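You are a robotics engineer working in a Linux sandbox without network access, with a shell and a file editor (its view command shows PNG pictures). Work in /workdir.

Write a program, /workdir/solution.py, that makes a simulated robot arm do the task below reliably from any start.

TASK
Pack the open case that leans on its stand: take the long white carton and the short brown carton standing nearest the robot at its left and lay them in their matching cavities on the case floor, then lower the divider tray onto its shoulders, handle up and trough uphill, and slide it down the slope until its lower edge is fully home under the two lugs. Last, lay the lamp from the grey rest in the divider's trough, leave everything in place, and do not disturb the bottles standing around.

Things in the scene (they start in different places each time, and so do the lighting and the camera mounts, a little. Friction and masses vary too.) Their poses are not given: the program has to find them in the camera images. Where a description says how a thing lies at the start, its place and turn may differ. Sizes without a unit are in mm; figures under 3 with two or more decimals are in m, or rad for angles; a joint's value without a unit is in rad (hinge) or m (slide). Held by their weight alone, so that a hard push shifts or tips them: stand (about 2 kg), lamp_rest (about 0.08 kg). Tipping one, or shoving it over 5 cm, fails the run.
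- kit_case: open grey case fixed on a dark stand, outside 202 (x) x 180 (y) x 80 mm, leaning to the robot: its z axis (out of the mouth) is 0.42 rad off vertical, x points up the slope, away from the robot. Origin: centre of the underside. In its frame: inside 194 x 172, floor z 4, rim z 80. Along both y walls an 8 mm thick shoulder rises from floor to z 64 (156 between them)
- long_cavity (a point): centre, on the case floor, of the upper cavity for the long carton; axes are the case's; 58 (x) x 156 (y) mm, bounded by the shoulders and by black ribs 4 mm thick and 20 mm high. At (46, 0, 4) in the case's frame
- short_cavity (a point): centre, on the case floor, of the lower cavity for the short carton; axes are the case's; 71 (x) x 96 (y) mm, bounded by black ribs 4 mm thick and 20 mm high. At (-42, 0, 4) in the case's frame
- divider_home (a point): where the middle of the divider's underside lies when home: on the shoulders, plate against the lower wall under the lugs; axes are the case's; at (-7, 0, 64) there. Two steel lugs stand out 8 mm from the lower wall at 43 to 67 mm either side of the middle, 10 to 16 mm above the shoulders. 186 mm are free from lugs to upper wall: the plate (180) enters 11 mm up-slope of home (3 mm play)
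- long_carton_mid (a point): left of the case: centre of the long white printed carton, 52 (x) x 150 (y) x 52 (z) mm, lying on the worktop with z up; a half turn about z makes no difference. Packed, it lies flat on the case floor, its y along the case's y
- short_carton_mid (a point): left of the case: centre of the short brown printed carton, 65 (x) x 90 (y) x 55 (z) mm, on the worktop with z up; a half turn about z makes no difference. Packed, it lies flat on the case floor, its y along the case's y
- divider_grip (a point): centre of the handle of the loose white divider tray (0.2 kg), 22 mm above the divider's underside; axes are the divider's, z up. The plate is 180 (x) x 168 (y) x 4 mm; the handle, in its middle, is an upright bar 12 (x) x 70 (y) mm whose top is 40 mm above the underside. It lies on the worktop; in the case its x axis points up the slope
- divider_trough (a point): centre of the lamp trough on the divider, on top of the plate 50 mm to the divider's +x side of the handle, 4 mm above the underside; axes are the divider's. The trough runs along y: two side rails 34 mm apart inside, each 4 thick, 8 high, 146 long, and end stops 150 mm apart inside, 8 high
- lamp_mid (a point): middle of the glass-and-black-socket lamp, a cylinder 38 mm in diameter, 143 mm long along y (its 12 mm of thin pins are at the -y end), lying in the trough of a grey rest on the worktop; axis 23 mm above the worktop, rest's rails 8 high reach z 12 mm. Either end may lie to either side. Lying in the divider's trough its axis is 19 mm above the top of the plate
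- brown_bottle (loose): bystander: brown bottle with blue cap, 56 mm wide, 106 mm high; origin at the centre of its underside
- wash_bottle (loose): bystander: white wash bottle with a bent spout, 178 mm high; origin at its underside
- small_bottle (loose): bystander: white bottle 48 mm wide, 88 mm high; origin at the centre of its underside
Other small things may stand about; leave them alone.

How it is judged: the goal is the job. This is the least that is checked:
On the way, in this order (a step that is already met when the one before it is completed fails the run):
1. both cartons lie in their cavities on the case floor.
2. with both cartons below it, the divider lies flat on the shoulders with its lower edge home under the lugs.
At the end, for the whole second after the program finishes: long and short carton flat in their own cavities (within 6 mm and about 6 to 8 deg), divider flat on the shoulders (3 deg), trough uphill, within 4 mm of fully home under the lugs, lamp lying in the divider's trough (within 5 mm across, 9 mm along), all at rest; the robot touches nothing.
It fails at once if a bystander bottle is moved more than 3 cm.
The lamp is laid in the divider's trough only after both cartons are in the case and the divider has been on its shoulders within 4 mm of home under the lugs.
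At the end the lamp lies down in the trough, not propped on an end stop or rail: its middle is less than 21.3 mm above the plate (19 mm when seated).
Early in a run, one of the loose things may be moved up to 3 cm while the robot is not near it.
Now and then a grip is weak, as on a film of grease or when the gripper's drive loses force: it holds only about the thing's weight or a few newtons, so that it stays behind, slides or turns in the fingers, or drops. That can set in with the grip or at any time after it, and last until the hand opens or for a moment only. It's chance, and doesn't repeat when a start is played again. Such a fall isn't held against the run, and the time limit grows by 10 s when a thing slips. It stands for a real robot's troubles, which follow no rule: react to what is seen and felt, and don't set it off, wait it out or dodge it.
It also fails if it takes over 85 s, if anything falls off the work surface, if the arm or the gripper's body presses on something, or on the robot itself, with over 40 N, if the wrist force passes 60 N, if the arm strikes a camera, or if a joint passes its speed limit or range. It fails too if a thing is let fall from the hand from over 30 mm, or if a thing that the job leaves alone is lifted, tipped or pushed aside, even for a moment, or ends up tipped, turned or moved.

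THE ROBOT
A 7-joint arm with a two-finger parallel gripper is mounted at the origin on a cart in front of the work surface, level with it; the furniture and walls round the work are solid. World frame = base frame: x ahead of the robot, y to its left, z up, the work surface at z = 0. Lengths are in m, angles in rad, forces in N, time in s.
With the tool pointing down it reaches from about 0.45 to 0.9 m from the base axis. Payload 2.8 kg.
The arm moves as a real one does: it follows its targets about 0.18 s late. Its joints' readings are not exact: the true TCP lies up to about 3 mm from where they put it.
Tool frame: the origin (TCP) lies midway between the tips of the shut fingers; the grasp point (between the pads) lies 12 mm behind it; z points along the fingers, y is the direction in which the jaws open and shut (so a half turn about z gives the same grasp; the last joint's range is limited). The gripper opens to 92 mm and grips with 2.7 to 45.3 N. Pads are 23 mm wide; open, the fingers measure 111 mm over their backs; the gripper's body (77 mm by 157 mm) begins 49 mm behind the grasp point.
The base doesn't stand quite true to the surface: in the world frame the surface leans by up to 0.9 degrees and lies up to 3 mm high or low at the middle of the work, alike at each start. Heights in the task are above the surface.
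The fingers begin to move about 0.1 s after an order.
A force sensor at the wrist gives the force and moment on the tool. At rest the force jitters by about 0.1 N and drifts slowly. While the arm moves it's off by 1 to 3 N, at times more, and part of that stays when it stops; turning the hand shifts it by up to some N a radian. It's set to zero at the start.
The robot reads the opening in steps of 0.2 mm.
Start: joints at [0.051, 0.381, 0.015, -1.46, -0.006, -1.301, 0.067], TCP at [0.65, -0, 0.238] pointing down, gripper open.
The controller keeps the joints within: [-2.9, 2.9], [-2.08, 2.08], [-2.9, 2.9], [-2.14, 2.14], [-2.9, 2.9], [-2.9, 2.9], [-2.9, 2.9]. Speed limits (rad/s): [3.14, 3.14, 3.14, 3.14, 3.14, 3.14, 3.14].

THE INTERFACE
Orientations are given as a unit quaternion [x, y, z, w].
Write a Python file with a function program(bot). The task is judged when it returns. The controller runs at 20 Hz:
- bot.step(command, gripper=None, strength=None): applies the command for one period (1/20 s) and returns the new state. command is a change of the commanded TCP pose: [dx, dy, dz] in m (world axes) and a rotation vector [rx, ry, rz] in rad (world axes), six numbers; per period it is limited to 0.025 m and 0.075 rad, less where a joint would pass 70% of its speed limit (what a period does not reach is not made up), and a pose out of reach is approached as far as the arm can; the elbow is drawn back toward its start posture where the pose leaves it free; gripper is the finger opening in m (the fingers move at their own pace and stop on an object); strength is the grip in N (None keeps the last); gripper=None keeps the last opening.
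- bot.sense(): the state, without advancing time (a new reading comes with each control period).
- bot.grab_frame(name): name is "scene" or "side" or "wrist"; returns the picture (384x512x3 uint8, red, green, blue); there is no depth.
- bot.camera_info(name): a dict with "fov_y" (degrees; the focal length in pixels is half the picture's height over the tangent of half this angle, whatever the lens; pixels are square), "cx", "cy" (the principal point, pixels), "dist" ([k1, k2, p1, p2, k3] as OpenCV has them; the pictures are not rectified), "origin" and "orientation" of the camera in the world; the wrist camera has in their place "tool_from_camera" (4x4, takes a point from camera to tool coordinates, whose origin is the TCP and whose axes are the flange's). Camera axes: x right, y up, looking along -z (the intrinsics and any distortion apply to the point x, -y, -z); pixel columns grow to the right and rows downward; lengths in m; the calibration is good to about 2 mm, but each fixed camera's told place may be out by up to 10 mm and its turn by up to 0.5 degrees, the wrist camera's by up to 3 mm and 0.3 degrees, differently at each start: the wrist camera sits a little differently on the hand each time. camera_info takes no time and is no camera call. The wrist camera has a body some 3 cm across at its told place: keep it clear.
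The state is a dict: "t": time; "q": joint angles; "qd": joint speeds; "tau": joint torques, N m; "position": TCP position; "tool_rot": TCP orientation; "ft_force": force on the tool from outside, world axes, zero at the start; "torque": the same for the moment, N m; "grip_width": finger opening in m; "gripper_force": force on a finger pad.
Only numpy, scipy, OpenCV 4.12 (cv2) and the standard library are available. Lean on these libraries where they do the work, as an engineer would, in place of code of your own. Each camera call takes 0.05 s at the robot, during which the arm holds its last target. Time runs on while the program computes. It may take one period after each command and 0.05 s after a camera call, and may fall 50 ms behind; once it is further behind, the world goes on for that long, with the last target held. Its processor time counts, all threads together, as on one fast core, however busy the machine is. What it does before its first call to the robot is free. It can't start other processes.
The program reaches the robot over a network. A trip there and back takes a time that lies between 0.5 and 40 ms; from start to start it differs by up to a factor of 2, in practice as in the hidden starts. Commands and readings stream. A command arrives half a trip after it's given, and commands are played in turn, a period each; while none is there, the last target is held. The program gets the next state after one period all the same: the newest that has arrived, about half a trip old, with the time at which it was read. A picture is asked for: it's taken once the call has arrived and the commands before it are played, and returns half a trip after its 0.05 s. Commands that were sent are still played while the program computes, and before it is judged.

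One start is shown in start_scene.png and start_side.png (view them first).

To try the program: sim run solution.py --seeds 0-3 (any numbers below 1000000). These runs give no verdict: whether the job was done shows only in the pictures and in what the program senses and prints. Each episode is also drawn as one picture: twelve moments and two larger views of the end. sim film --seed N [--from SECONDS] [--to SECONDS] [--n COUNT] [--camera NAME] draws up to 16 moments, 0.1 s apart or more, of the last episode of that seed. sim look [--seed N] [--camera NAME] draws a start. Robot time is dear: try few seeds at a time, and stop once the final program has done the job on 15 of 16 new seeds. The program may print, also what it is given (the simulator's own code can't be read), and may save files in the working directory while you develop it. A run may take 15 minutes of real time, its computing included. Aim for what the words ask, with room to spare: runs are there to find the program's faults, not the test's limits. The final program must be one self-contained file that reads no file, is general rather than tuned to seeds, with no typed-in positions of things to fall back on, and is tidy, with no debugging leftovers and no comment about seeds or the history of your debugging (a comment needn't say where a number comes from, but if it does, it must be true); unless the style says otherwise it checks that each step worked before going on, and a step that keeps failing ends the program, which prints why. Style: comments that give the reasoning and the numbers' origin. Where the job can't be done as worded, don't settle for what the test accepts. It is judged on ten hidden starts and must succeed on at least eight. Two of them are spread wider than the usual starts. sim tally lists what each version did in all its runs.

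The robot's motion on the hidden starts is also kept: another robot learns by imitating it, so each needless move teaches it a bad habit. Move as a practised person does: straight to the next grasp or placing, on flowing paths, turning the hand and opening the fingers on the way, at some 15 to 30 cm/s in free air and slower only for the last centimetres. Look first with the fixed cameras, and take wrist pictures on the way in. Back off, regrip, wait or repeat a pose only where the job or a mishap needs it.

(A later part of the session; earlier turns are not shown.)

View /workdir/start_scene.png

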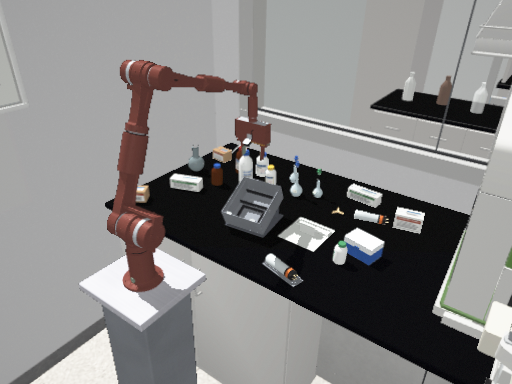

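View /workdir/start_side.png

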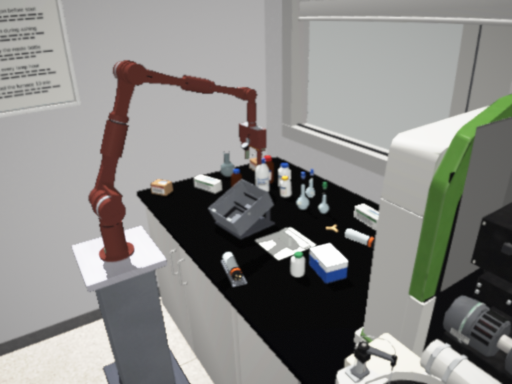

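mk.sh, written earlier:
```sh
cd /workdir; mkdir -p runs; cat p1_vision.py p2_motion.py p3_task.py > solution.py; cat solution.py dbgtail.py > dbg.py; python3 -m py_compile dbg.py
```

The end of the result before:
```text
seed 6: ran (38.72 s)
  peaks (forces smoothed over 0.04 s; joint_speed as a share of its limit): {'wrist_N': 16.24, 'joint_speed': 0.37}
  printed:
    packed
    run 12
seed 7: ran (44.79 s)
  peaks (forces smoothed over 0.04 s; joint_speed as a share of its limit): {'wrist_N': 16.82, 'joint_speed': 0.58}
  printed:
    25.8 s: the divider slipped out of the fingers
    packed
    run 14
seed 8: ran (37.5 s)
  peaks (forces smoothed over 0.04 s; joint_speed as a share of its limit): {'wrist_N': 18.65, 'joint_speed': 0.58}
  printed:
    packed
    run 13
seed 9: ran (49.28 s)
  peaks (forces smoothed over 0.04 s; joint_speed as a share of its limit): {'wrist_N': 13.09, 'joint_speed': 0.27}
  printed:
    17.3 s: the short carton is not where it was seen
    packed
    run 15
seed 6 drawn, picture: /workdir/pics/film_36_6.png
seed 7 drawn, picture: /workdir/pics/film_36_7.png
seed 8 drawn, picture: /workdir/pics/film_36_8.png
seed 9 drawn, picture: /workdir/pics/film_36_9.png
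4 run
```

```bash
cd /workdir; python3 an.py 15 9 24|grep -v press; cp pics/a.png pics/b.png; python3 st.py 14 24.3 26.2 2; python3 an.py 14 22 50; python3 an.py 13 | grep 'press\|lamp';python3 an.py 12 | grep 'press\|lamp'
```

View /workdir/pics/b.png

View /workdir/pics/film_36_7.png

```text
8 11.6  | case w [588.   -3.5  61.5] [  6.4 -23.3   0.1] a0.88 s0.56 | long incase [43.  -1.3 30.3] [-0.  -0.1 -0. ] a1.00 s0.82
9 13.6  | short w [603.  397.2  30. ] [-1.5  0.7 -0.3] a0.22 s1.00
10 13.9  | short w [543.1 429.7  30.9] [ 4.7  0.7 -0.2] a0.33 s1.00
11 14.8  | short w [535.3 438.9  30.6] [-89.3  -0.2  -0.7] a0.22 s1.00
12 16.0  | short w [545.3 395.   32.4] [-0.3  0.6 -0.4] a1.00 s1.00
13 16.9  | short w [547.1 395.3  30.7] [-0.1  0.4 -0.3] a1.00 s1.00
14 17.2  | short w [544.9 394.4  35.9] [-0.4  0.6 -0.2] a0.83 s1.00
15 18.0  | short w [556.3 369.2  30.6] [-90.   -0.2  -0.7] a0.36 s1.00
17 19.4  | short w [544.2 415.8  33.2] [ 0.9  0.7 -0.2] a0.32 s1.00
18 19.6  | short w [544.4 426.3  33.5] [ 0.4  0.7 -0.3] a0.28 s1.00
19 20.5  | short w [557.1 436.5  30.4] [88.6  0.4  0.6] a0.22 s1.00
20 21.5  | short w [545.2 395.1  32.4] [-0.2  0.6 -0.4] a1.00 s1.00
21 22.3  | short w [548.1 397.2  29.7] [-0.1  0.4 -0.3] a1.00 s1.00
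22 22.7  | short w [545.1 394.3  35.7] [-0.2  0.6 -0.2] a0.89 s1.00
24.30 [ 574.7 -379.8   46. ] err [ 2.5  3.7 24.5] [-0.  -0.3  0.2] trim [ 0.1  0.9 -1.1] [ 0.   0.1 -0.1] F [0.3 0.1 1.3] w33.9 g0.0 q3 -0.46
24.40 [ 574.9 -381.4   35.5] err [ 1.2  2.7 22.7] [ 0.  -0.2  0. ] trim [ 0.   0.9 -1.2] [ 0.   0.1 -0.1] F [-0.3 -0.2 -0.2] w33.9 g0.0 q3 -0.44
24.50 [ 575.1 -382.7   27.5] err [-0.5  0.6 18.8] [ 0.1 -0.1 -0.2] trim [ 0.   0.9 -1.2] [ 0.   0.1 -0.1] F [-0.4  0.3  0. ] w33.9 g0.0 q3 -0.42
24.60 [ 575.1 -383.3   23. ] err [-1.  -0.2 13.2] [ 0.1 -0.  -0.2] trim [ 0.1  1.  -1.3] [ 0.   0.2 -0.1] F [-0.8  0.1 -0.3] w33.9 g0.0 q3 -0.40
24.70 [ 575.2 -383.5   22.1] err [-0.6 -0.4  6.6] [ 0.1 -0.  -0.1] trim [ 0.1  1.1 -1.4] [ 0.   0.2 -0.1] F [-0.7 -0.5  0.2] w33.9 g0.0 q3 -0.39
24.80 [ 575.2 -383.5   22.1] err [-0.2 -0.4  2.5] [ 0.1 -0.  -0.1] trim [ 0.1  1.2 -1.4] [ 0.   0.2 -0.1] F [-0.3 -0.1  0.2] w33.9 g0.0 q3 -0.38
24.90 [ 575.2 -383.5   22.1] err [-0.  -0.1 -0. ] [ 0.1  0.  -0. ] trim [ 0.1  1.2 -1.4] [ 0.   0.1 -0.1] F [-0.1 -0.3  0.1] w33.9 g0.0 q3 -0.36
25.00 [ 575.2 -383.5   22.1] err [-0.2  0.3 -1.9] [0.1 0.1 0. ] trim [ 0.1  1.2 -1.3] [-0.   0.1 -0.1] F [-0.1 -0.   0.2] w33.9 g0.0 q3 -0.35
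25.10 [ 575.2 -383.5   22.1] err [ 0.   0.4 -1.7] [0.1 0.1 0. ] trim [ 0.2  1.2 -1.1] [-0.   0.1 -0.1] F [-0.3 -0.2  0.4] w23.7 g0.0 q3 -0.34
25.20 [ 575.2 -383.5   22.1] err [ 0.2  0.4 -1.1] [ 0.1  0.  -0.1] trim [ 0.1  1.1 -1. ] [-0.   0.1 -0. ] F [-0.  -0.1 -1.2] w11.8 g36.0 q3 -0.33
25.30 [ 575.2 -383.5   23.4] err [-0.   0.7 -2.2] [ 0.1  0.  -0.1] trim [ 0.1  1.1 -0.9] [-0.   0.1 -0. ] F [-0.4 -0.  -1.5] w11.8 g36.0 q3 -0.33
25.40 [ 575.2 -383.5   33.2] err [  0.1   0.6 -11.2] [ 0.1  0.  -0. ] trim [ 0.1  1.  -0.9] [-0.   0.1 -0. ] F [-0.2 -0.1 -1.6] w11.8 g21.9 q3 -0.32
25.50 [ 575.2 -383.5   51.7] err [ -0.1   0.6 -25.5] [0.1 0.  0. ] trim [ 0.1  1.  -0.9] [-0.   0.1 -0. ] F [-0.2 -0.1 -2. ] w11.8 g19.8 q3 -0.31
25.60 [ 575.1 -383.1   77. ] err [ -1.8   0.8 -40.5] [0.2 0.2 0. ] trim [ 0.2  1.  -0.9] [-0.   0.1 -0. ] F [-0.6 -0.3 -2.8] w11.8 g19.8 q3 -0.30
25.70 [ 574.3 -380.   106.4] err [ -0.5  -2.6 -50.8] [0.2 0.3 0.2] trim [ 0.2  1.  -0.9] [-0.   0.1 -0. ] F [ 0.  -0.1 -1.8] w11.7 g19.8 q3 -0.30
25.80 [ 572.1 -371.   147.2] err [  2.2 -11.2 -65.9] [0.3 0.6 0.5] trim [ 0.2  1.  -0.9] [-0.   0.1 -0. ] F [-0.1  0.7  0.1] w2.3 g0.0 q3 -0.30
25.90 [ 570.1 -362.5  172.3] err [  2.7 -16.5 -60.6] [0.3 0.8 0.6] trim [ 0.2  1.  -0.9] [-0.   0.1 -0. ] F [-0.7  0.  -0.9] w0.5 g0.0 q3 -0.30
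26.00 [ 569.2 -359.   182.7] err [  3.  -12.5 -37.7] [0.2 0.4 0.4] trim [ 0.2  1.  -0.9] [-0.   0.1 -0. ] F [-0.   0.1 -0.2] w10.8 g0.0 q3 -0.30
26.10 [ 569.2 -359.   182.7] err [  2.2  -5.3 -13.8] [ 0.  -0.   0.2] trim [ 0.1  1.1 -0.8] [-0.   0.1 -0. ] F [-0.3 -0.9  1.4] w29.9 g0.0 q3 -0.30
15 23.3  | div w [ 574.2 -382.1    8.6] [11.1  0.6 -0.2] a1.00 s0.79
16 23.8  | div w [ 574.6 -381.8    8.5] [11.2  0.6 -0.3] a1.00 s0.88
17 26.2  | div w [ 571.2 -374.6    8.1] [11.5  0.7 -0.2] a1.00 s0.87
18 26.6  | div w [ 571.5 -374.3    8.2] [11.5  0.7 -0.2] a1.00 s0.87
19 27.1  | div w [ 571.4 -374.5    7.7] [11.5  0.6 -0.2] a1.00 s0.90
20 29.2  | div hand [ 4.1 -0.  14. ] [-0.1  8.2 -0. ] a1.00 s0.67
21 31.1  | case w [518.3  13.7  59. ] [ -6.6 -23.5  -0.4] a0.92 s0.21
22 31.7  | div hand [ 3.8 -0.  14.1] [-0.1  8.1 -0. ] a0.96 s0.67 | case w [517.9  12.4  58.7] [ -6.7 -23.5  -0.3] a0.86 s0.29
23 35.5  | case w [519.5  11.9  59.3] [ -6.7 -23.5  -0.4] a0.80 s0.39 | div incase [-7.   0.  63.6] [0.  0.  0.1] a1.00 s0.39
24 37.1  | lamp w [ 385.2 -296.9   32. ] [-15.4   0.5  -0.5] a0.97 s1.00
25 37.5  | lamp w [ 386.  -295.6   32.8] [-15.3   0.5  -0.5] a0.93 s1.00
26 39.9  | lamp hand [-0.9 -0.2 -7.3] [ 0.1  0.1 -0.1] a0.97 s0.29
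27 40.7  | case w [520.   13.7  58.5] [ -6.7 -23.6  -0.3] a0.99 s0.37
28 41.1  | case w [518.4  11.9  58.2] [ -6.8 -23.5  -0.3] a0.99 s0.34
29 43.3  | case w [519.9  12.5  58.3] [ -6.7 -23.5  -0.3] a0.99 s0.33 | lamp incase [41.1 -1.8 86.8] [-0.5 -0.   0.1] a0.79 s1.00
4.575 press None [114.7 256.5 -77.2]
9.9583 press [-3.  -0.6  5.4] [45.9 -0.4 30. ]
14.9417 press None [-150.4  408.3   42.4]
20.3167 press [-8.6  0.6 15.5] [-38.8   0.1  34. ]
24.9 press None [  79.2 -385.4  -78.6]
28.2333 press None [  75.9 -378.2  -75.9]
33.575 press [-7.3 -0.8 12.2] [ 4.2 -0.9 63.6]
34.725 press [4.6 0.2 3. ] [-5.2  0.3 66.5]
38.6083 press None [-102.8 -321.4    4.4]
42.4417 press [-8.9 -0.6 11.9] [42.8 -0.6 86.8]
21 29.5  | lamp w [ 416.5 -346.4   32.1] [-2.4  0.6 -0.3] a0.96 s0.67
22 29.9  | lamp w [ 416.5 -346.    32.6] [-2.5  0.6 -0.3] a0.88 s0.92
23 32.3  | lamp hand [-0.6 -0.1 -7.6] [0.  0.1 0. ] a0.97 s0.27
26 36.1  | case w [562.4  29.5  59.6] [  6.  -23.6  -0. ] a0.99 s0.37 | lamp incase [41.  -0.6 86.4] [-0.2  0.   0.1] a0.87 s1.00
3.575 press None [-100.6  260.5   18.3]
8.5167 press [-6.2 -0.   7.7] [46.4  0.3 30.4]
12.1667 press None [ 65.7 277.  -54.6]
17.0167 press [-10.8  -0.1  16.2] [-41.7   0.1  31.3]
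21.0667 press None [ -22.3 -305.6  -37.2]
25.6167 press [-9.8 -0.4 11.6] [ 4.9 -0.  63.6]
26.9167 press [3.7 0.7 2.1] [-6.9  0.4 67.5]
31.0167 press None [-182.4 -357.5   40.2]
35.1667 press [-3.9  0.4  6.4] [42.  1. 86.]
21 29.6  | lamp w [ 345.5 -346.9   33. ] [-16.3   0.5  -0.4] a0.96 s0.78
22 30.0  | lamp w [ 345.1 -346.7   33.7] [-16.7   0.5  -0.5] a0.96 s1.00
23 32.9  | lamp hand [ 0.   1.9 -8.3] [ 0.1 -0.1 -0.2] a0.94 s0.27
26 37.3  | case w [587.7  53.6  60.6] [ -3.2 -23.6  -0.2] a0.97 s0.34 | lamp incase [41.  -0.4 86.4] [-0.2  0.   0.1] a0.82 s1.00
4.1833 press None [-143.   321.2   36.7]
9.475 press [-6.2 -0.7  8.5] [44.8  1.1 30. ]
13.0083 press None [  8.4 191.6 -30.4]
17.8417 press [-2.6 -0.9  5.3] [-41.4   0.2  32.1]
21.6417 press None [ -32.  -275.1  -33.3]
25.7333 press [-6.1  0.5 10.5] [ 4.   0.6 63.7]
26.8333 press [ 2.9 -0.9  1.6] [-7.  1. 67.]
31.575 press None [-215.7 -412.7   51.5]
36.3667 press [-3.8 -0.1  5.4] [42.8  1.1 84.5]
```

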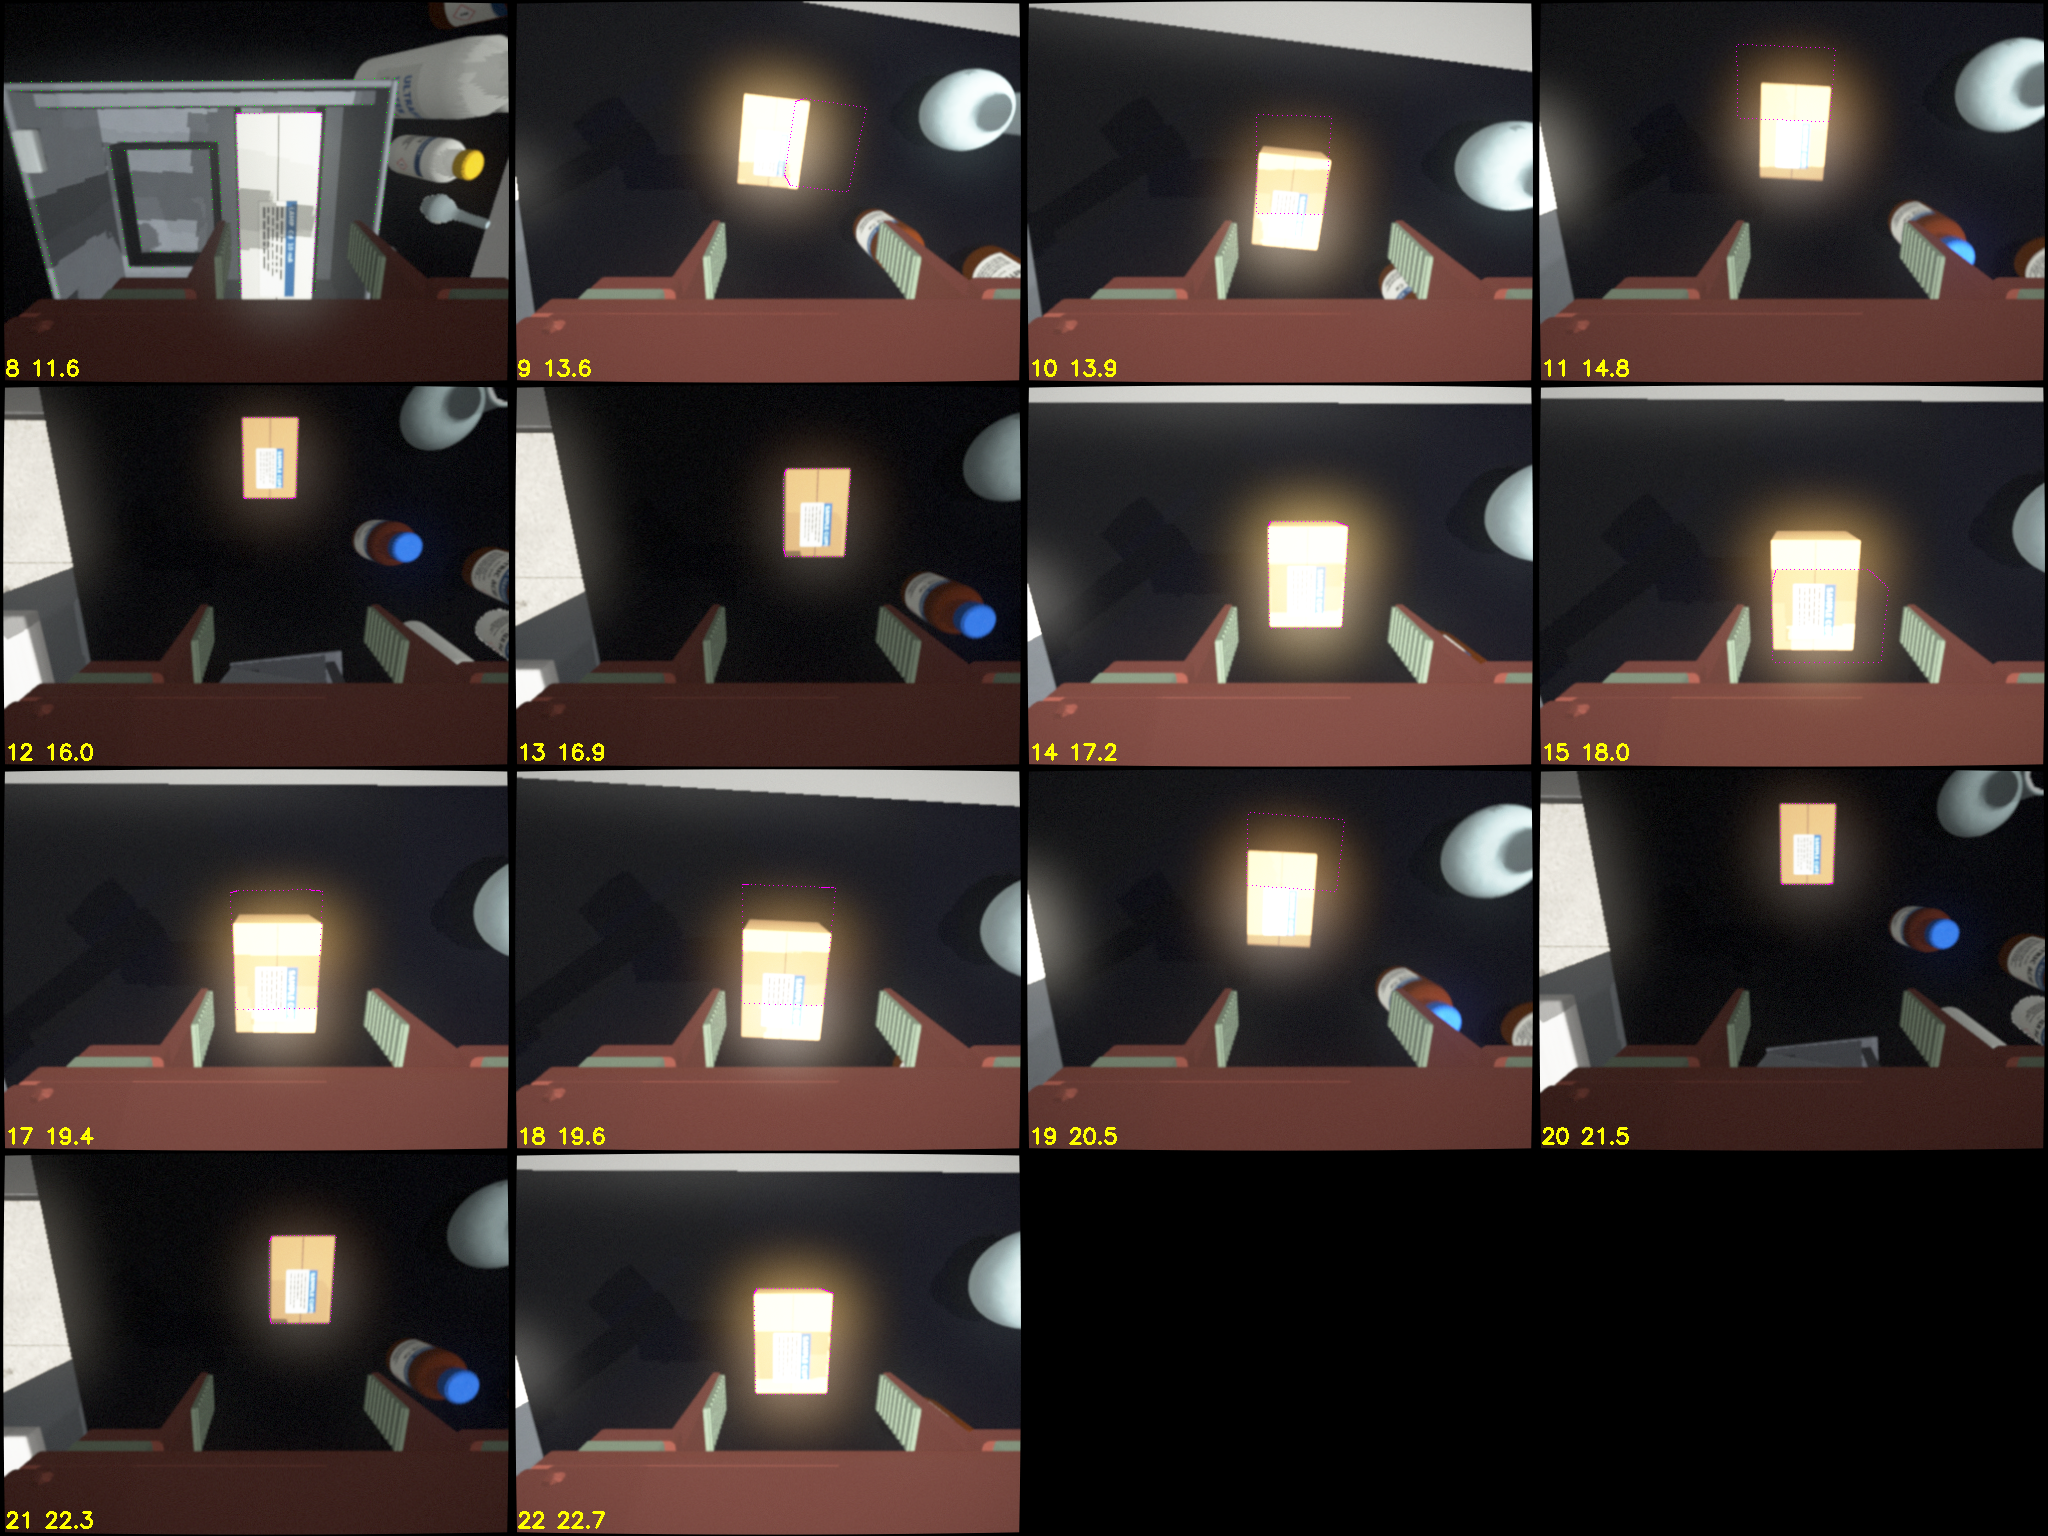

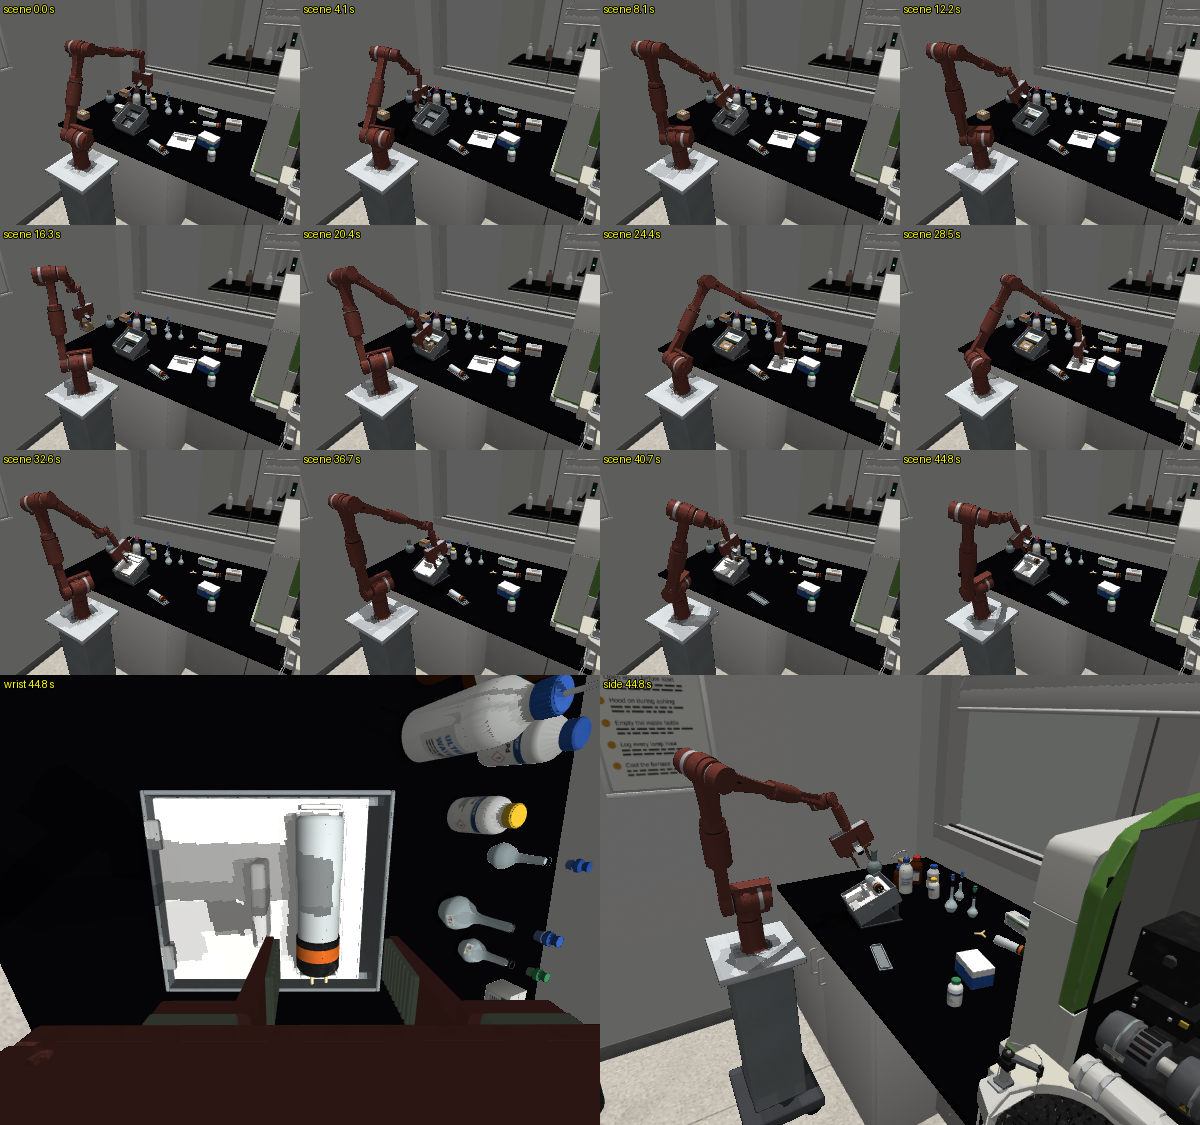

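```bash
cd /workdir && wc -l p*.py dbgtail.py && cat p1_vision.py
```

```bash
cd /workdir && cat p2_motion.py dbgtail.py mk.sh an.py
```

```bash
cd /workdir && head -c 29000 p3_task.py
```

```bash
cd /workdir && tail -c +29001 p3_task.py; sim tally
```

```text
  600 p1_vision.py
  271 p2_motion.py
  575 p3_task.py
    9 probe.py
   31 probe2.py
   26 probe3.py
   25 probe4.py
   30 probe5.py
   32 dbgtail.py
 1599 total
"""Pack the leaning case: two cartons, the divider tray, then the lamp.

Seeing: each thing is a wire model fitted to the edges in a picture. The fixed cameras
say where to head; the wrist camera corrects that on the way in. Before a thing goes in,
it and the case are measured with the same camera, so the mount's error cancels.
Moving: overlapping smooth strokes, so that corners are rounded and a correction
from the camera blends in without a stop. Every seating is ended by touch.
Lengths are in m, except in the shape tables, which are in mm like the task sheet.
"""
import time
from dataclasses import dataclass, replace

import cv2
import numpy as np
from scipy.spatial.transform import Rotation as Rot

MM = 1e-3
X, Y, Z = np.eye(3)


class Mishap(Exception):
    """A step did not work, but may if it is tried again."""


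# ---------------------------------------------------------------- geometry

def frame(p=(0, 0, 0), R=np.eye(3)):
    T = np.eye(4)
    T[:3, :3], T[:3, 3] = R, p
    return T


def turn(vector):
    return Rot.from_rotvec(vector).as_matrix()


def rotvec(R):
    return Rot.from_matrix(R).as_rotvec()


def inv(T):
    return frame(-T[:3, :3].T @ T[:3, 3], T[:3, :3].T)


def apply(T, points):
    return np.asarray(points) @ T[:3, :3].T + T[:3, 3]


def nudged(T, d):
    """T shifted by d[:3] and turned about its own origin by d[3:], in world axes."""
    return frame(T[:3, 3] + d[:3], turn(d[3:]) @ T[:3, :3])


def difference(A, B):
    """The nudge that takes B to A."""
    return np.r_[A[:3, 3] - B[:3, 3], rotvec(A[:3, :3] @ B[:3, :3].T)]


def heading(T):
    return np.arctan2(T[1, 0], T[0, 0])


def wrap(angle):
    return (angle + np.pi) % (2 * np.pi) - np.pi


def grid(*axes):
    return np.stack(np.meshgrid(*axes, indexing="ij"), -1).reshape(-1, len(axes))


def span(half, step):
    n = round(half / step)
    return np.arange(-n, n + 1) * step


HALF_TURN = frame(R=turn(Z * np.pi))

# The worktop as the arm reads it: a plane through five fingertip touches. The
# base's lean is the same at each start, so this is a calibration of the cell.
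TOP_SLOPE = np.array([-0.0115, -0.0047])
TOP_AT_BASE = 0.0113
LEVEL = turn([TOP_SLOPE[1], -TOP_SLOPE[0], 0])


def on_worktop(xy, yaw, height):
    return frame((*xy, TOP_AT_BASE + TOP_SLOPE @ xy + height), LEVEL @ turn(Z * yaw))


# ---------------------------------------------------------------- wire models

# What is known of an edge's contrast: a LIGHT block is brighter than what lies behind
# it, a DARK one darker, and a TOP face is brighter than the wall that drops from it.
LIGHT, DARK, TOP = range(3)
GREY = (1 / 3, 1 / 3, 1 / 3)
WARM = (1.2, 0.0, -1.2)  # brown stands out from white and grey alike


class Blocks:
    """A thing made of boxes (lo, hi), with sample points along its telling edges."""

    def __init__(self, boxes, tint=GREY):
        self.tint = tint  # the mix of red, green and blue in which it stands out
        self.lo, self.hi = np.array(boxes, float).transpose(1, 0, 2) * MM
        self.corners = grid(*zip(self.lo.min(0), self.hi.max(0)))
        self.edges = np.zeros((0, 13))

    def add_edge(self, a, b, face1, face2, kind, step=5):
        a, b = np.array(a, float), np.array(b, float)
        length = np.linalg.norm(b - a)
        along = (b - a) / length
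        # Corners are blurred, so the samples stop 2 mm short of them.
        at = np.linspace(2, length - 2, max(2, int(length / step)))
        rest = np.tile(np.r_[along, face1, face2, kind], (len(at), 1))
        self.edges = np.r_[self.edges, np.c_[(a + at[:, None] * along) * MM, rest]]

    def add_box_edges(self, box, kind, axes=(0, 1, 2), top_only=False, step=5):
        for k in axes:
            i, j = (k + 1) % 3, (k + 2) % 3
            for si, sj in grid((0, 1), (0, 1)):
                a = np.array(box[0], float)
                a[i], a[j] = box[si][i], box[sj][j]
                b = a.copy()
                b[k] = box[1][k]
                if not top_only or a[2] == box[1][2]:
                    faces = np.eye(3)[i] * (2 * si - 1), np.eye(3)[j] * (2 * sj - 1)
                    self.add_edge(a, b, *faces, kind, step)

    def hides(self, points, eye):
        """Which points have a box between them and the eye (slab test)."""
        ray = (eye - points)[:, None] + 1e-12
        skin = 0.2 * MM  # so that a box does not hide its own edges
        a = (self.lo + skin - points[:, None]) / ray
        b = (self.hi - skin - points[:, None]) / ray
        near, far = np.minimum(a, b).max(2), np.maximum(a, b).min(2)
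        return ((near < far) & (far > 0) & (near < 1)).any(1)

    def outline(self, eye):
        """Edge points seen from the eye, their tangents, and the way to the brighter side."""
        P, along, face1, face2 = (self.edges[:, k:k + 3] for k in (0, 3, 6, 9))
        kind = self.edges[:, 12:]
        sees1, sees2 = (((eye - P) * face).sum(1) > 0 for face in (face1, face2))
        wall = np.where(face1[:, 2:] > 0.5, face2, face1)
        bright = np.where(kind == TOP, -wall, np.where(kind == DARK, 1, -1) * (face1 + face2))
        seen = np.where(kind[:, 0] == TOP, sees1 | sees2, sees1 ^ sees2)
        seen[seen] = ~self.hides(P[seen], eye)
        return P[seen], along[seen], bright[seen]


class LampShape(Blocks):
    """The lamp's outline; its steps, and its rest's base, were measured in wrist pictures.
    The rings of its socket always show. What else does depends on what is behind it: the glass
    against "black", the socket against "white", and in the grey "rest" that one's long edges."""

    RINGS = ((-28.6, 1), (-33.3, -1), (-46, 1))  # y, and the brighter way along the axis
    SIDES = {"black": ((22, 66, 19, 1), (-26, 8, 17.3, 1), (-45, -34, 19, 1)),  # y from, y to, radius,
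             "white": ((-56, -29, 19, -1),), "rest": ()}  # and +1 if brighter than what is behind
    BAND_Y = -0.040  # middle of the orange band
    REST = grid((-25, 25), (-85, 85), (-23, -11)) * MM  # the corners of its rest

    def __init__(self):
        super().__init__([((-13, -60, -13), (13, 71.5, 19))])
        self.corners = grid((-19, 19), (-71.5, 71.5), (-19, 19)) * MM
        self.behind = "rest"
        self.add_box_edges(((-25, -70, -23), (25, 70, -19)), LIGHT, (1,), step=4)

    def outline(self, eye):
        def radial(angle):
            return np.c_[np.sin(angle), np.zeros_like(angle), np.cos(angle)]

        facing = np.arctan2(eye[0], eye[2])
        arc = facing + span(0.9, 0.15)
        out, tangent = radial(arc), radial(arc + np.pi / 2)
        parts = [((out * 19 + Y * y) * MM, tangent, Y * way) for y, way in self.RINGS]
        if self.behind != "white" and eye[1] < 0.08:  # from further along, the end face blurs this edge
            parts.append(((out * 17.5 + Y * 71) * MM, tangent, -Y))
        if self.behind == "rest":
            parts.append(super().outline(eye))
        graze = np.arccos(0.019 / max(np.hypot(eye[0], eye[2]), 0.02))
        for y0, y1, radius, sign in self.SIDES[self.behind]:
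            for out in radial(facing + np.array([-graze, graze])):
                parts.append(((out * radius + np.outer(np.arange(y0, y1, 2.5), Y)) * MM, Y, -sign * out))
        return tuple(np.concatenate([np.broadcast_to(part[k], part[0].shape) for part in parts])
                     for k in range(3))


def case_shape():
    hull = ((-101, -90, 0), (101, 90, 80))
    walls = [((-101, -90, 0), (101, 90, 4)),
             ((-101, -90, 0), (-97, 90, 80)), ((97, -90, 0), (101, 90, 80)),
             ((-101, -90, 0), (101, -86, 80)), ((-101, 86, 0), (101, 90, 80)),
             ((-97, -87, 0), (97, -78, 64)), ((-97, 78, 0), (97, 87, 64)),
             ((-98, -67, 74), (-89, -43, 80)), ((-98, 43, 74), (-89, 67, 80))]
    ribs = [((13, -78, 4), (17, 78, 24)), ((75, -78, 4), (79, 78, 24)),
            ((-81.5, -52, 4), (-77.5, 52, 24)), ((-6.5, -52, 4), (-2.5, 52, 24)),
            ((-81.5, -52, 4), (-2.5, -48, 24)), ((-81.5, 48, 4), (-2.5, 52, 24))]
    shape = Blocks(walls + ribs)
    shape.add_box_edges(hull, TOP, (0, 1), top_only=True)
    shape.add_box_edges(hull, LIGHT, (2,))
    for side in (-1, 1):
        for y, z in ((86 * side, 80), (78 * side, 64)):  # the rim's and the shoulder's inner edge
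            shape.add_edge((-97, y, z), (97, y, z), Z, -side * Y, TOP)
    shape.add_edge((97, -86, 80), (97, 86, 80), Z, -X, TOP)
    shape.add_edge((-97, -42, 80), (-97, 42, 80), Z, X, TOP)
    for rib in ribs:
        shape.add_box_edges(rib, DARK, (np.argmax(np.subtract(rib[1], rib[0])),), step=8)
    return shape


def carton_shape(size, tint):
    box = (-np.array(size) / 2, np.array(size) / 2)
    shape = Blocks([box], tint)
    shape.add_box_edges(box, LIGHT, step=4)
    return shape


def divider_shape():
    """Origin in the middle of the underside. All is white, so only the plate's rim is fitted."""
    plate = ((-90, -84, 0), (90, 84, 4))
    shape = Blocks([plate, ((-6, -35, 4), (6, 35, 40)), ((29, -79, 4), (71, 79, 12))])
    shape.add_box_edges(plate, LIGHT, (0, 1), step=4)
    return shape


def hand_boxes(opening):
    """Fingers, their slides and the body, in mm in the tool frame, as the wrist camera shows them."""
    w = opening / MM / 2
    boxes = [((-38.5, -78.5, -130), (38.5, 78.5, -61))]
    for side in (-1, 1):
        for thick, z0, z1 in ((9.5, -56, 0), (35, -62, -56)):
            y0, y1 = sorted((side * w, side * (w + thick)))
            boxes.append(((-11.5, y0, z0), (11.5, y1, z1)))
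    return boxes


# ---------------------------------------------------------------- pictures

def sample(image, uv):
    return cv2.remap(image, uv.astype(np.float32), None, cv2.INTER_LINEAR)


class View:
    """One undistorted picture and the pose of the camera that took it."""

    def __init__(self, rgb, info, tool=None, opening=None, pace=lambda: None):
        self.tool, self.pace = tool, pace  # pace() keeps the arm going during long sums
        if tool is None:
            pose = frame(info["origin"], Rot.from_quat(info["orientation"]).as_matrix())
        else:
            pose = tool @ info["tool_from_camera"]
        self.pose = pose @ np.diag([1.0, -1, -1, 1])  # to OpenCV's axes
        self.eye = pose[:3, 3]
        self.focal = rgb.shape[0] / 2 / np.tan(np.radians(info["fov_y"]) / 2)
        self.centre = np.array([info["cx"], info["cy"]])
        K = np.array([[self.focal, 0, info["cx"]], [0, self.focal, info["cy"]], [0, 0, 1]])
        self.rgb = cv2.undistort(rgb, K, np.asarray(info["dist"])).astype(np.float32)
        self.tones = {}
        self.free = np.zeros(rgb.shape[:2], np.uint8)  # 1 where the scene can be seen
        self.free[5:-5, 6:-6] = 1
        if tool is None:
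            arm = cv2.morphologyEx(is_red(self.rgb).astype(np.uint8), cv2.MORPH_OPEN, np.ones((7, 7)))
            self.free[cv2.dilate(arm, np.ones((5, 5))) > 0] = 0
        else:
            # The body cuts off the picture just behind the slides.
            self.free[int(self.project(apply(tool, (0.0115, 0, -0.066)))[1]):] = 0
            for box in hand_boxes(opening)[1:]:
                self.blank(apply(tool, grid(*zip(*box)) * MM), margin=7)

    def project(self, points):
        q = (points - self.eye) @ self.pose[:3, :3]
        return q[..., :2] / np.maximum(q[..., 2:], 0.01) * self.focal + self.centre

    def on_plane(self, uv, z):
        ray = self.pose[:3, :3] @ np.r_[(uv - self.centre) / self.focal, 1]
        return self.eye + ray * (z - self.eye[2]) / ray[2]

    def blank(self, points, margin):
        hull = cv2.convexHull(self.project(points).round().astype(np.int32))
        cv2.fillConvexPoly(self.free, hull, 0)
        cv2.polylines(self.free, [hull], True, 0, 2 * margin)

    def tone(self, tint):
        if tint not in self.tones:
            mixed = np.maximum(cv2.transform(self.rgb, np.float32([tint])), 0)
            self.tones[tint] = cv2.GaussianBlur(mixed, (0, 0), 0.6 if tint == GREY else 1.0)
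        return self.tones[tint]

    def slopes(self, tint, blur):
        """Brightness gradients, squashed so that an edge in shadow counts like one in light."""
        smooth = cv2.GaussianBlur(np.sqrt(self.tone(tint) + 10), (0, 0), blur)
        gx, gy = (cv2.Sobel(smooth, -1, *order, scale=1 / 8) for order in ((1, 0), (0, 1)))
        scale = self.free / (cv2.magnitude(gx, gy) + 0.3 / blur)
        return cv2.merge([gx * scale, gy * scale])

    def edge_points(self, shape, T, others=()):
        """Outline points in the thing's frame, their pixels, the pixel normals toward
        the brighter side, and which of them neither the hand nor another thing hides."""
        P, along, bright = shape.outline(apply(inv(T), self.eye))
        world = apply(T, P)
        uv = self.project(world)
        tangent = self.project(apply(T, P + along * MM)) - uv
        normal = tangent[:, ::-1] * (1, -1) / (np.linalg.norm(tangent, axis=1)[:, None] + 1e-9)
        normal[((self.project(apply(T, P + bright * MM)) - uv) * normal).sum(1) < 0] *= -1
        seen = sample(self.free, uv[None])[0] > 0
        for other, pose in others:
            seen[seen] = ~other.hides(apply(inv(pose), world[seen]), apply(inv(pose), self.eye))
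        return P, uv, normal, seen

    def nearest_edges(self, tint, uv, normal, reach):
        """Offset (pixels along the normal) to the likeliest rising edge, and a weight for it."""
        s = span(reach + 1, 0.5)
        grey = sample(self.tone(tint), uv[:, None] + normal[:, None] * s[:, None])
        rise = grey[:, 2:] - grey[:, :-2]
        before, here, after = rise[:, :-2], rise[:, 1:-1], rise[:, 2:]
        s = s[2:-2]
        contrast = np.minimum(here / np.sqrt(grey[:, 2:-2] + 10), 4)
        score = contrast * ((here >= before) & (here > after)) * np.exp(-0.5 * (s / reach) ** 2)
        best = np.arange(len(uv)), score.argmax(1)
        bend = np.minimum(before[best] - 2 * here[best] + after[best], -1e-6)
        offset = s[best[1]] + np.clip(0.25 * (before[best] - after[best]) / bend, -0.5, 0.5)
        return offset, np.clip((score[best] - 0.3) / 0.7, 0, 1)  # under 0.3 is pixel noise


class Match:
    """A fitted pose. agree: share of the visible outline that lies on edges in the
    picture; seen: share of the outline that is visible."""

    def __init__(self, pose=None, agree=0.0, seen=0.0):
        self.pose, self.agree, self.seen = pose, agree, seen
        self.merit = agree * min(1, seen / 0.6)


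def best_of(matches):
    return max(matches, key=lambda match: match.merit, default=Match())


def fit(view, shape, T, spread, others=(), reaches=(4, 3, 2), axes=np.eye(3), prior=None):
    """Robust Gauss-Newton fit of the outline to the picture's edges. spread says how far
    the pose may be from the prior (shifts, then turns, along the given axes)."""
    prior = T if prior is None else prior
    basis = np.kron(np.eye(2), axes)
    stiffness = basis @ np.diag(1 / np.square(spread)) @ basis.T
    for reach in reaches:
        P, uv, normal, seen = view.edge_points(shape, T, others)
        if seen.sum() < 12:
            return Match(T)
        P, uv, normal = P[seen], uv[seen], normal[seen]
        offset, weight = view.nearest_edges(shape.tint, uv, normal, reach)
        found = (uv * normal).sum(1) + offset
        for tolerance in (0.6 * reach, 0.35 * reach, 0.25 * reach):
            world = apply(T, P)
            at = (view.project(world) * normal).sum(1)
            shifted = view.project(world[:, None] + 1e-5 * np.eye(3))
            slope = ((shifted * normal[:, None]).sum(2) - at[:, None]) / 1e-5
            J = np.c_[slope, np.cross(world - T[:3, 3], slope)]
            miss = found - at
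            w = 0.5 * weight / (1 + (miss / tolerance) ** 2)  # 0.5: neighbours err alike
            pull = J.T @ (w * miss) + stiffness @ difference(prior, T)
            T = nudged(T, np.linalg.solve(J.T @ (J * w[:, None]) + stiffness, pull))
        view.pace()
    return Match(T, np.mean((np.abs(miss) < 1.2) & (weight > 0.2)), seen.mean())


def search(view, shape, poses, shifts, blur, others=(), keep=1):
    """Try each pose at each world shift; return those whose outlines lie best on edges."""
    slopes = view.slopes(shape.tint, blur)
    moved = (shifts @ view.pose[:3, :3]).astype(np.float32)
    ranked = []
    for T in poses:
        P, _, normal, _ = view.edge_points(shape, T)
        world = apply(T, P)
        clear = np.ones(len(P), bool)
        for other, pose in others:
            clear &= ~other.hides(apply(inv(pose), world), apply(inv(pose), view.eye))
        pick = np.flatnonzero(clear)[::max(1, clear.sum() // 70)]  # 70 points tell enough
        if len(pick) < 8:
            continue
        q = ((world[pick] - view.eye) @ view.pose[:3, :3]).astype(np.float32) + moved[:, None]
        uv = q[..., :2] * (view.focal / np.maximum(q[..., 2:], 0.01)) + view.centre.astype(np.float32)
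        score = sample(slopes, uv).reshape(len(shifts), -1) @ normal[pick].ravel() / len(pick)
        ranked.append((score.max(), frame(T[:3, 3] + shifts[score.argmax()], T[:3, :3])))
        view.pace()
    return [T for _, T in sorted(ranked, key=lambda item: -item[0])[:keep]]


def flat_shifts(half, step):
    return grid(span(half, step), span(half, step), [0]) @ LEVEL.T


# Colour tests by channel ratios, which hold in light and in shadow.

def is_white(rgb):
    low, high = rgb.min(-1), rgb.max(-1)
    return np.clip(low / 100 - 0.7, 0, 1) * (low > 0.75 * high)  # a grey wall counts for less


def is_brown(rgb):
    r, g, b = np.moveaxis(rgb, -1, 0)
    return (r > 70) & (g > 0.66 * r) & ((g < 0.95 * r) | (r > 245)) & (b > 0.4 * r) & (b < 0.9 * g)


def is_orange(rgb):
    r, g, b = np.moveaxis(rgb, -1, 0)
    return (r > 70) & (g > 0.33 * r) & (g < 0.7 * r) & (b < 0.45 * r) & (b < 0.72 * g)


def is_red(rgb):
    r, g, b = np.moveaxis(rgb, -1, 0)
    return (r > 40) & (g < 0.72 * r) & (b > 0.75 * g)


def is_amber(rgb):
    r, g, b = np.moveaxis(rgb, -1, 0)
    return (r > 25) & (g < 0.65 * r) & (b < 0.5 * r)


def is_blue(rgb):
    r, g, b = np.moveaxis(rgb, -1, 0)
    return (b > 70) & (r < 0.5 * b) & (g < 0.8 * b)


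# ---------------------------------------------------------------- the things

@dataclass(eq=False)
class Thing:
    name: str
    shape: Blocks
    rest: float  # height of its origin over the worktop
    colour: object  # test for its telling colour,
    mark: np.ndarray  # where on it that colour is,
    mark_size: float  # over what width,
    mark_share: float  # and how much of it labels and glare leave at the least
    width: float  # between the jaws
    tip: float  # height of the fingertips over its origin when gripped
    opening: float  # of the jaws on the way down to it
    strength: float
    symmetric: bool = True  # whether it may be packed after a half turn
    pose: np.ndarray = None  # in the world, when last seen lying
    in_hand: np.ndarray = None  # in the tool frame, while it is held
    spot: np.ndarray = None  # its pose on the worktop, where it can be put back
    astray: bool = False  # lying in or on the case, but not as it should


def make_things():
    # Cartons: 23 mm of pad on them leaves the hand's body 14 mm over the rim when they are in.
    # Divider: tips 2 mm over the trough's rails. Lamp: tips 4 mm over the rails, and the pads
    # still reach past its axis. The grips are firm, as the narrow pads resist turning poorly;
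    # the glass gets less.
    return (Thing("long carton", carton_shape((52, 150, 52), GREY), 0.026, is_white, Z * 0.026, 0.06, 0.5,
                  width=0.052, tip=0.003, opening=0.076, strength=34),
            Thing("short carton", carton_shape((65, 90, 55), WARM), 0.0275, is_brown, Z * 0.0275, 0.065, 0.2,
                  width=0.065, tip=0.004, opening=0.088, strength=34),
            Thing("divider", divider_shape(), 0.0, is_white, Z * 0.004, 0.11, 0.5,
                  width=0.012, tip=0.014, opening=0.034, strength=36, symmetric=False),
            Thing("lamp", LampShape(), 0.023, is_orange, Y * LampShape.BAND_Y + Z * 0.014,
                  0.025, 0.15, width=0.036, tip=-0.007, opening=0.062, strength=24))


CASE = case_shape()
CASE_LEAN = 0.42
CASE_HEIGHT = 0.054  # of its origin over the worktop: the stand, measured with the wrist camera
RIM = 0.080
ON_WORKTOP = (0.02, 0.02, 0.002, 0.006, 0.006, 0.2)  # only the camera mount's error lifts or tilts it
ADRIFT = (0.02, 0.02, 0.02, 0.15, 0.15, 0.15)


def case_at(xy, yaw):
    return on_worktop(xy, yaw, CASE_HEIGHT) @ frame(R=turn(-Y * CASE_LEAN))


def find_case_afar(view):
    """Sweep the middle of the worktop in a fixed camera's picture; 8 mm is 2 pixels there."""
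    poses = [case_at((0.58, 0.02), yaw) for yaw in span(0.5, 0.1)]
    found = search(view, CASE, poses, flat_shifts(0.2, 0.008), 1.2, keep=2)
    return best_of(fit(view, CASE, T, ON_WORKTOP, reaches=(3, 2)) for T in found)


def find_case_near(view, guess, within, others):
    poses = [case_at(guess[:2, 3], heading(guess) + yaw) for yaw in span(2.5 * within, 0.6 * within)]
    found = search(view, CASE, poses, flat_shifts(within, within / 20), 1.5, others, keep=2)
    return best_of(fit(view, CASE, T, ON_WORKTOP, others) for T in found)


def colour_spots(view, thing, zone, others, count=6):
    """The places in the zone where the thing's colour is denser than round about, best first."""
    cell, border = 0.005, 0.1
    xs, ys = (np.arange(zone[k] - border, zone[k + 1] + border, cell) for k in (0, 2))
    xy = grid(xs, ys)
    points = np.c_[xy, TOP_AT_BASE + xy @ TOP_SLOPE + thing.rest + thing.mark[2]]
    uv = view.project(points).reshape(len(xs), len(ys), 2)
    amount = (thing.colour(sample(view.rgb, uv)) * sample(view.free, uv)).astype(np.float32)
    hit = amount.ravel() > 0
    for other, pose in others:
        hull = Blocks([other.corners[[0, -1]] / MM])
        hit[hit] = ~hull.hides(apply(inv(pose), points[hit]), apply(inv(pose), view.eye))
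    amount *= hit.reshape(amount.shape)
    near, around = (cv2.GaussianBlur(amount, (0, 0), share * thing.mark_size / cell) for share in (0.3, 0.8))
    score = (near - around).ravel() * ((xy > zone[::2]) & (xy < zone[1::2])).all(1)
    spots = []
    while len(spots) < count and score.max() > 0.04:
        spots.append(xy[score.argmax()])
        score[np.linalg.norm(xy - spots[-1], axis=1) < max(thing.mark_size, 0.05)] = 0
    view.pace()
    return spots


def plausible(view, thing, match):
    """Whether the thing's colour is where the match puts it. Glare can wash the colour out,
    so a whole outline that fits counts too."""
    if match.pose is None or (match.agree > 0.95 and match.seen > 0.9):
        return match.pose is not None
    patch = thing.mark + grid(span(0.4, 0.1), span(0.4, 0.1), [0]) * thing.mark_size
    uv = view.project(apply(match.pose, patch))[None]
    free = sample(view.free, uv) > 0
    return ((thing.colour(sample(view.rgb, uv)) > 0) & free).sum() >= thing.mark_share * free.sum()


def find_on_worktop(view, thing, zone, others):
    """Colour says roughly where; the outline then has to fit, at whatever turn."""
    symmetric = not thing.mark[:2].any()
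    yaws = np.arange(-np.pi / 2, np.pi / 2 if symmetric else 1.5 * np.pi, np.pi / 20)
    matches = []
    for spot in colour_spots(view, thing, zone, others):
        pixel = np.linalg.norm(view.eye - (*spot, 0)) / view.focal
        step = max(0.004, 1.5 * pixel)
        poses = [on_worktop(spot, yaw, thing.rest) @ frame(-thing.mark * (1, 1, 0)) for yaw in yaws]
        shifts = flat_shifts(0.6 * thing.mark_size, step)
        for T in search(view, thing.shape, poses, shifts, 0.7 * step / pixel, others, keep=2):
            reaches = (2, 2) if view.tool is None else (6, 4, 3, 2)
            match = fit(view, thing.shape, T, ON_WORKTOP, others, reaches)
            if plausible(view, thing, match):
                matches.append(match)
        if best_of(matches).merit > 0.85:
            break
    return best_of(matches)


def find_again(view, thing, others):
    """The thing within 6 cm of where it was thought to be, from a wrist picture."""
    poses = [on_worktop(thing.pose[:2, 3], heading(thing.pose) + yaw, thing.rest) for yaw in span(0.3, 0.06)]
    found = search(view, thing.shape, poses, flat_shifts(0.06, 0.004), 2.5, others, keep=2)
    matches = [fit(view, thing.shape, T, ON_WORKTOP, others, (6, 4, 3, 2)) for T in found]
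    return best_of(match for match in matches if plausible(view, thing, match))


def find_astray(view, thing, case, others):
    """A thing that fell in or against the case, at any turn and tipped up to 0.6 rad."""
    x, y = case[:2, 3]
    near = replace(thing, rest=0.11 - thing.mark[2])  # look for its colour at the case's mid height
    yaws = span(1.4, 0.2) if not thing.mark[:2].any() else span(3, 0.2)
    tips = grid(span(0.4, 0.2), span(0.6 if not thing.mark[:2].any() else 0, 0.2), [0])
    turns = [case[:3, :3] @ turn(Z * yaw) @ turn(tip) for yaw in yaws for tip in tips]
    matches = []
    for spot in colour_spots(view, near, (x - 0.2, x + 0.14, y - 0.17, y + 0.17), [], count=2):
        middle = np.r_[spot, 0.115]
        ray = (middle - view.eye) / (view.eye[2] - middle[2])
        across = flat_shifts(0.4 * thing.mark_size, max(0.004, thing.mark_size / 16))
        shifts = (across + ray * span(0.05, 0.025)[:, None, None]).reshape(-1, 3)
        poses = [frame(middle - R @ thing.mark, R) for R in turns]
        for T in search(view, thing.shape, poses, shifts, 3, keep=10):
            match = fit(view, thing.shape, T, ADRIFT, others, (8, 6, 4, 3, 2))
            if plausible(view, thing, match):
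                matches.append(match)
        if best_of(matches).merit > 0.8:
            break
    return best_of(matches)


def trough_side(view, T):
    """Positive if the trough is on the +x side of a divider at T: its outer rail and end
    stops show as thin dark lines, and the plate's other half is bare."""
    lines = cv2.morphologyEx(np.log(view.tone(GREY) + 10), cv2.MORPH_BLACKHAT, np.ones((7, 7))) * view.free
    rail = grid(span(0.06, 0.004), np.arange(0.063, 0.076, MM))[:, ::-1].reshape(31, -1, 2)
    stop = grid(np.arange(0.036, 0.066, 0.004), np.arange(0.071, 0.081, MM)).reshape(8, -1, 2)

    def darkness(side):
        across = [sample(lines, view.project(apply(T, np.insert(xy * flip, 2, 0.008, axis=2)))).max(1)
                  for xy, flip in ((rail, (side, 1)), (stop, (side, 1)), (stop, (side, -1)))]
        return np.median(np.concatenate(across))

    return darkness(1) - darkness(-1)


def find_bottles(view):
    """The tall bottles by their blue caps, as (x, y, radius, height). The colour of the
    shoulder under a cap tells the wash bottle from the brown one, and so gives its height."""
    caps = cv2.morphologyEx(is_blue(view.rgb) * view.free, cv2.MORPH_CLOSE, np.ones((11, 11)))
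    around = np.linspace(0, 2 * np.pi, 24, endpoint=False)
    bottles = []
    for contour in cv2.findContours(caps, cv2.RETR_EXTERNAL, cv2.CHAIN_APPROX_NONE)[0]:
        centre, size, _ = cv2.minAreaRect(contour)
        if min(size) < 18 or max(size) > 1.8 * min(size):  # print on a label
            continue
        for radius, height, colour in ((0.034, 0.178, is_white), (0.028, 0.106, is_amber)):
            cap = view.on_plane(np.array(centre), height - 0.005)
            width = min(size) / view.focal * ((cap - view.eye) @ view.pose[:3, 2])
            shoulder = cap + np.c_[0.022 * np.cos(around), 0.022 * np.sin(around), np.full(24, -0.03)]
            share = np.mean(colour(sample(view.rgb, view.project(shoulder)[None])) > 0)
            if 0.026 < width < 0.044 and share > 0.3:  # both caps are about 32 mm across
                bottles.append((cap[0], cap[1], radius, height))
    return bottles
```

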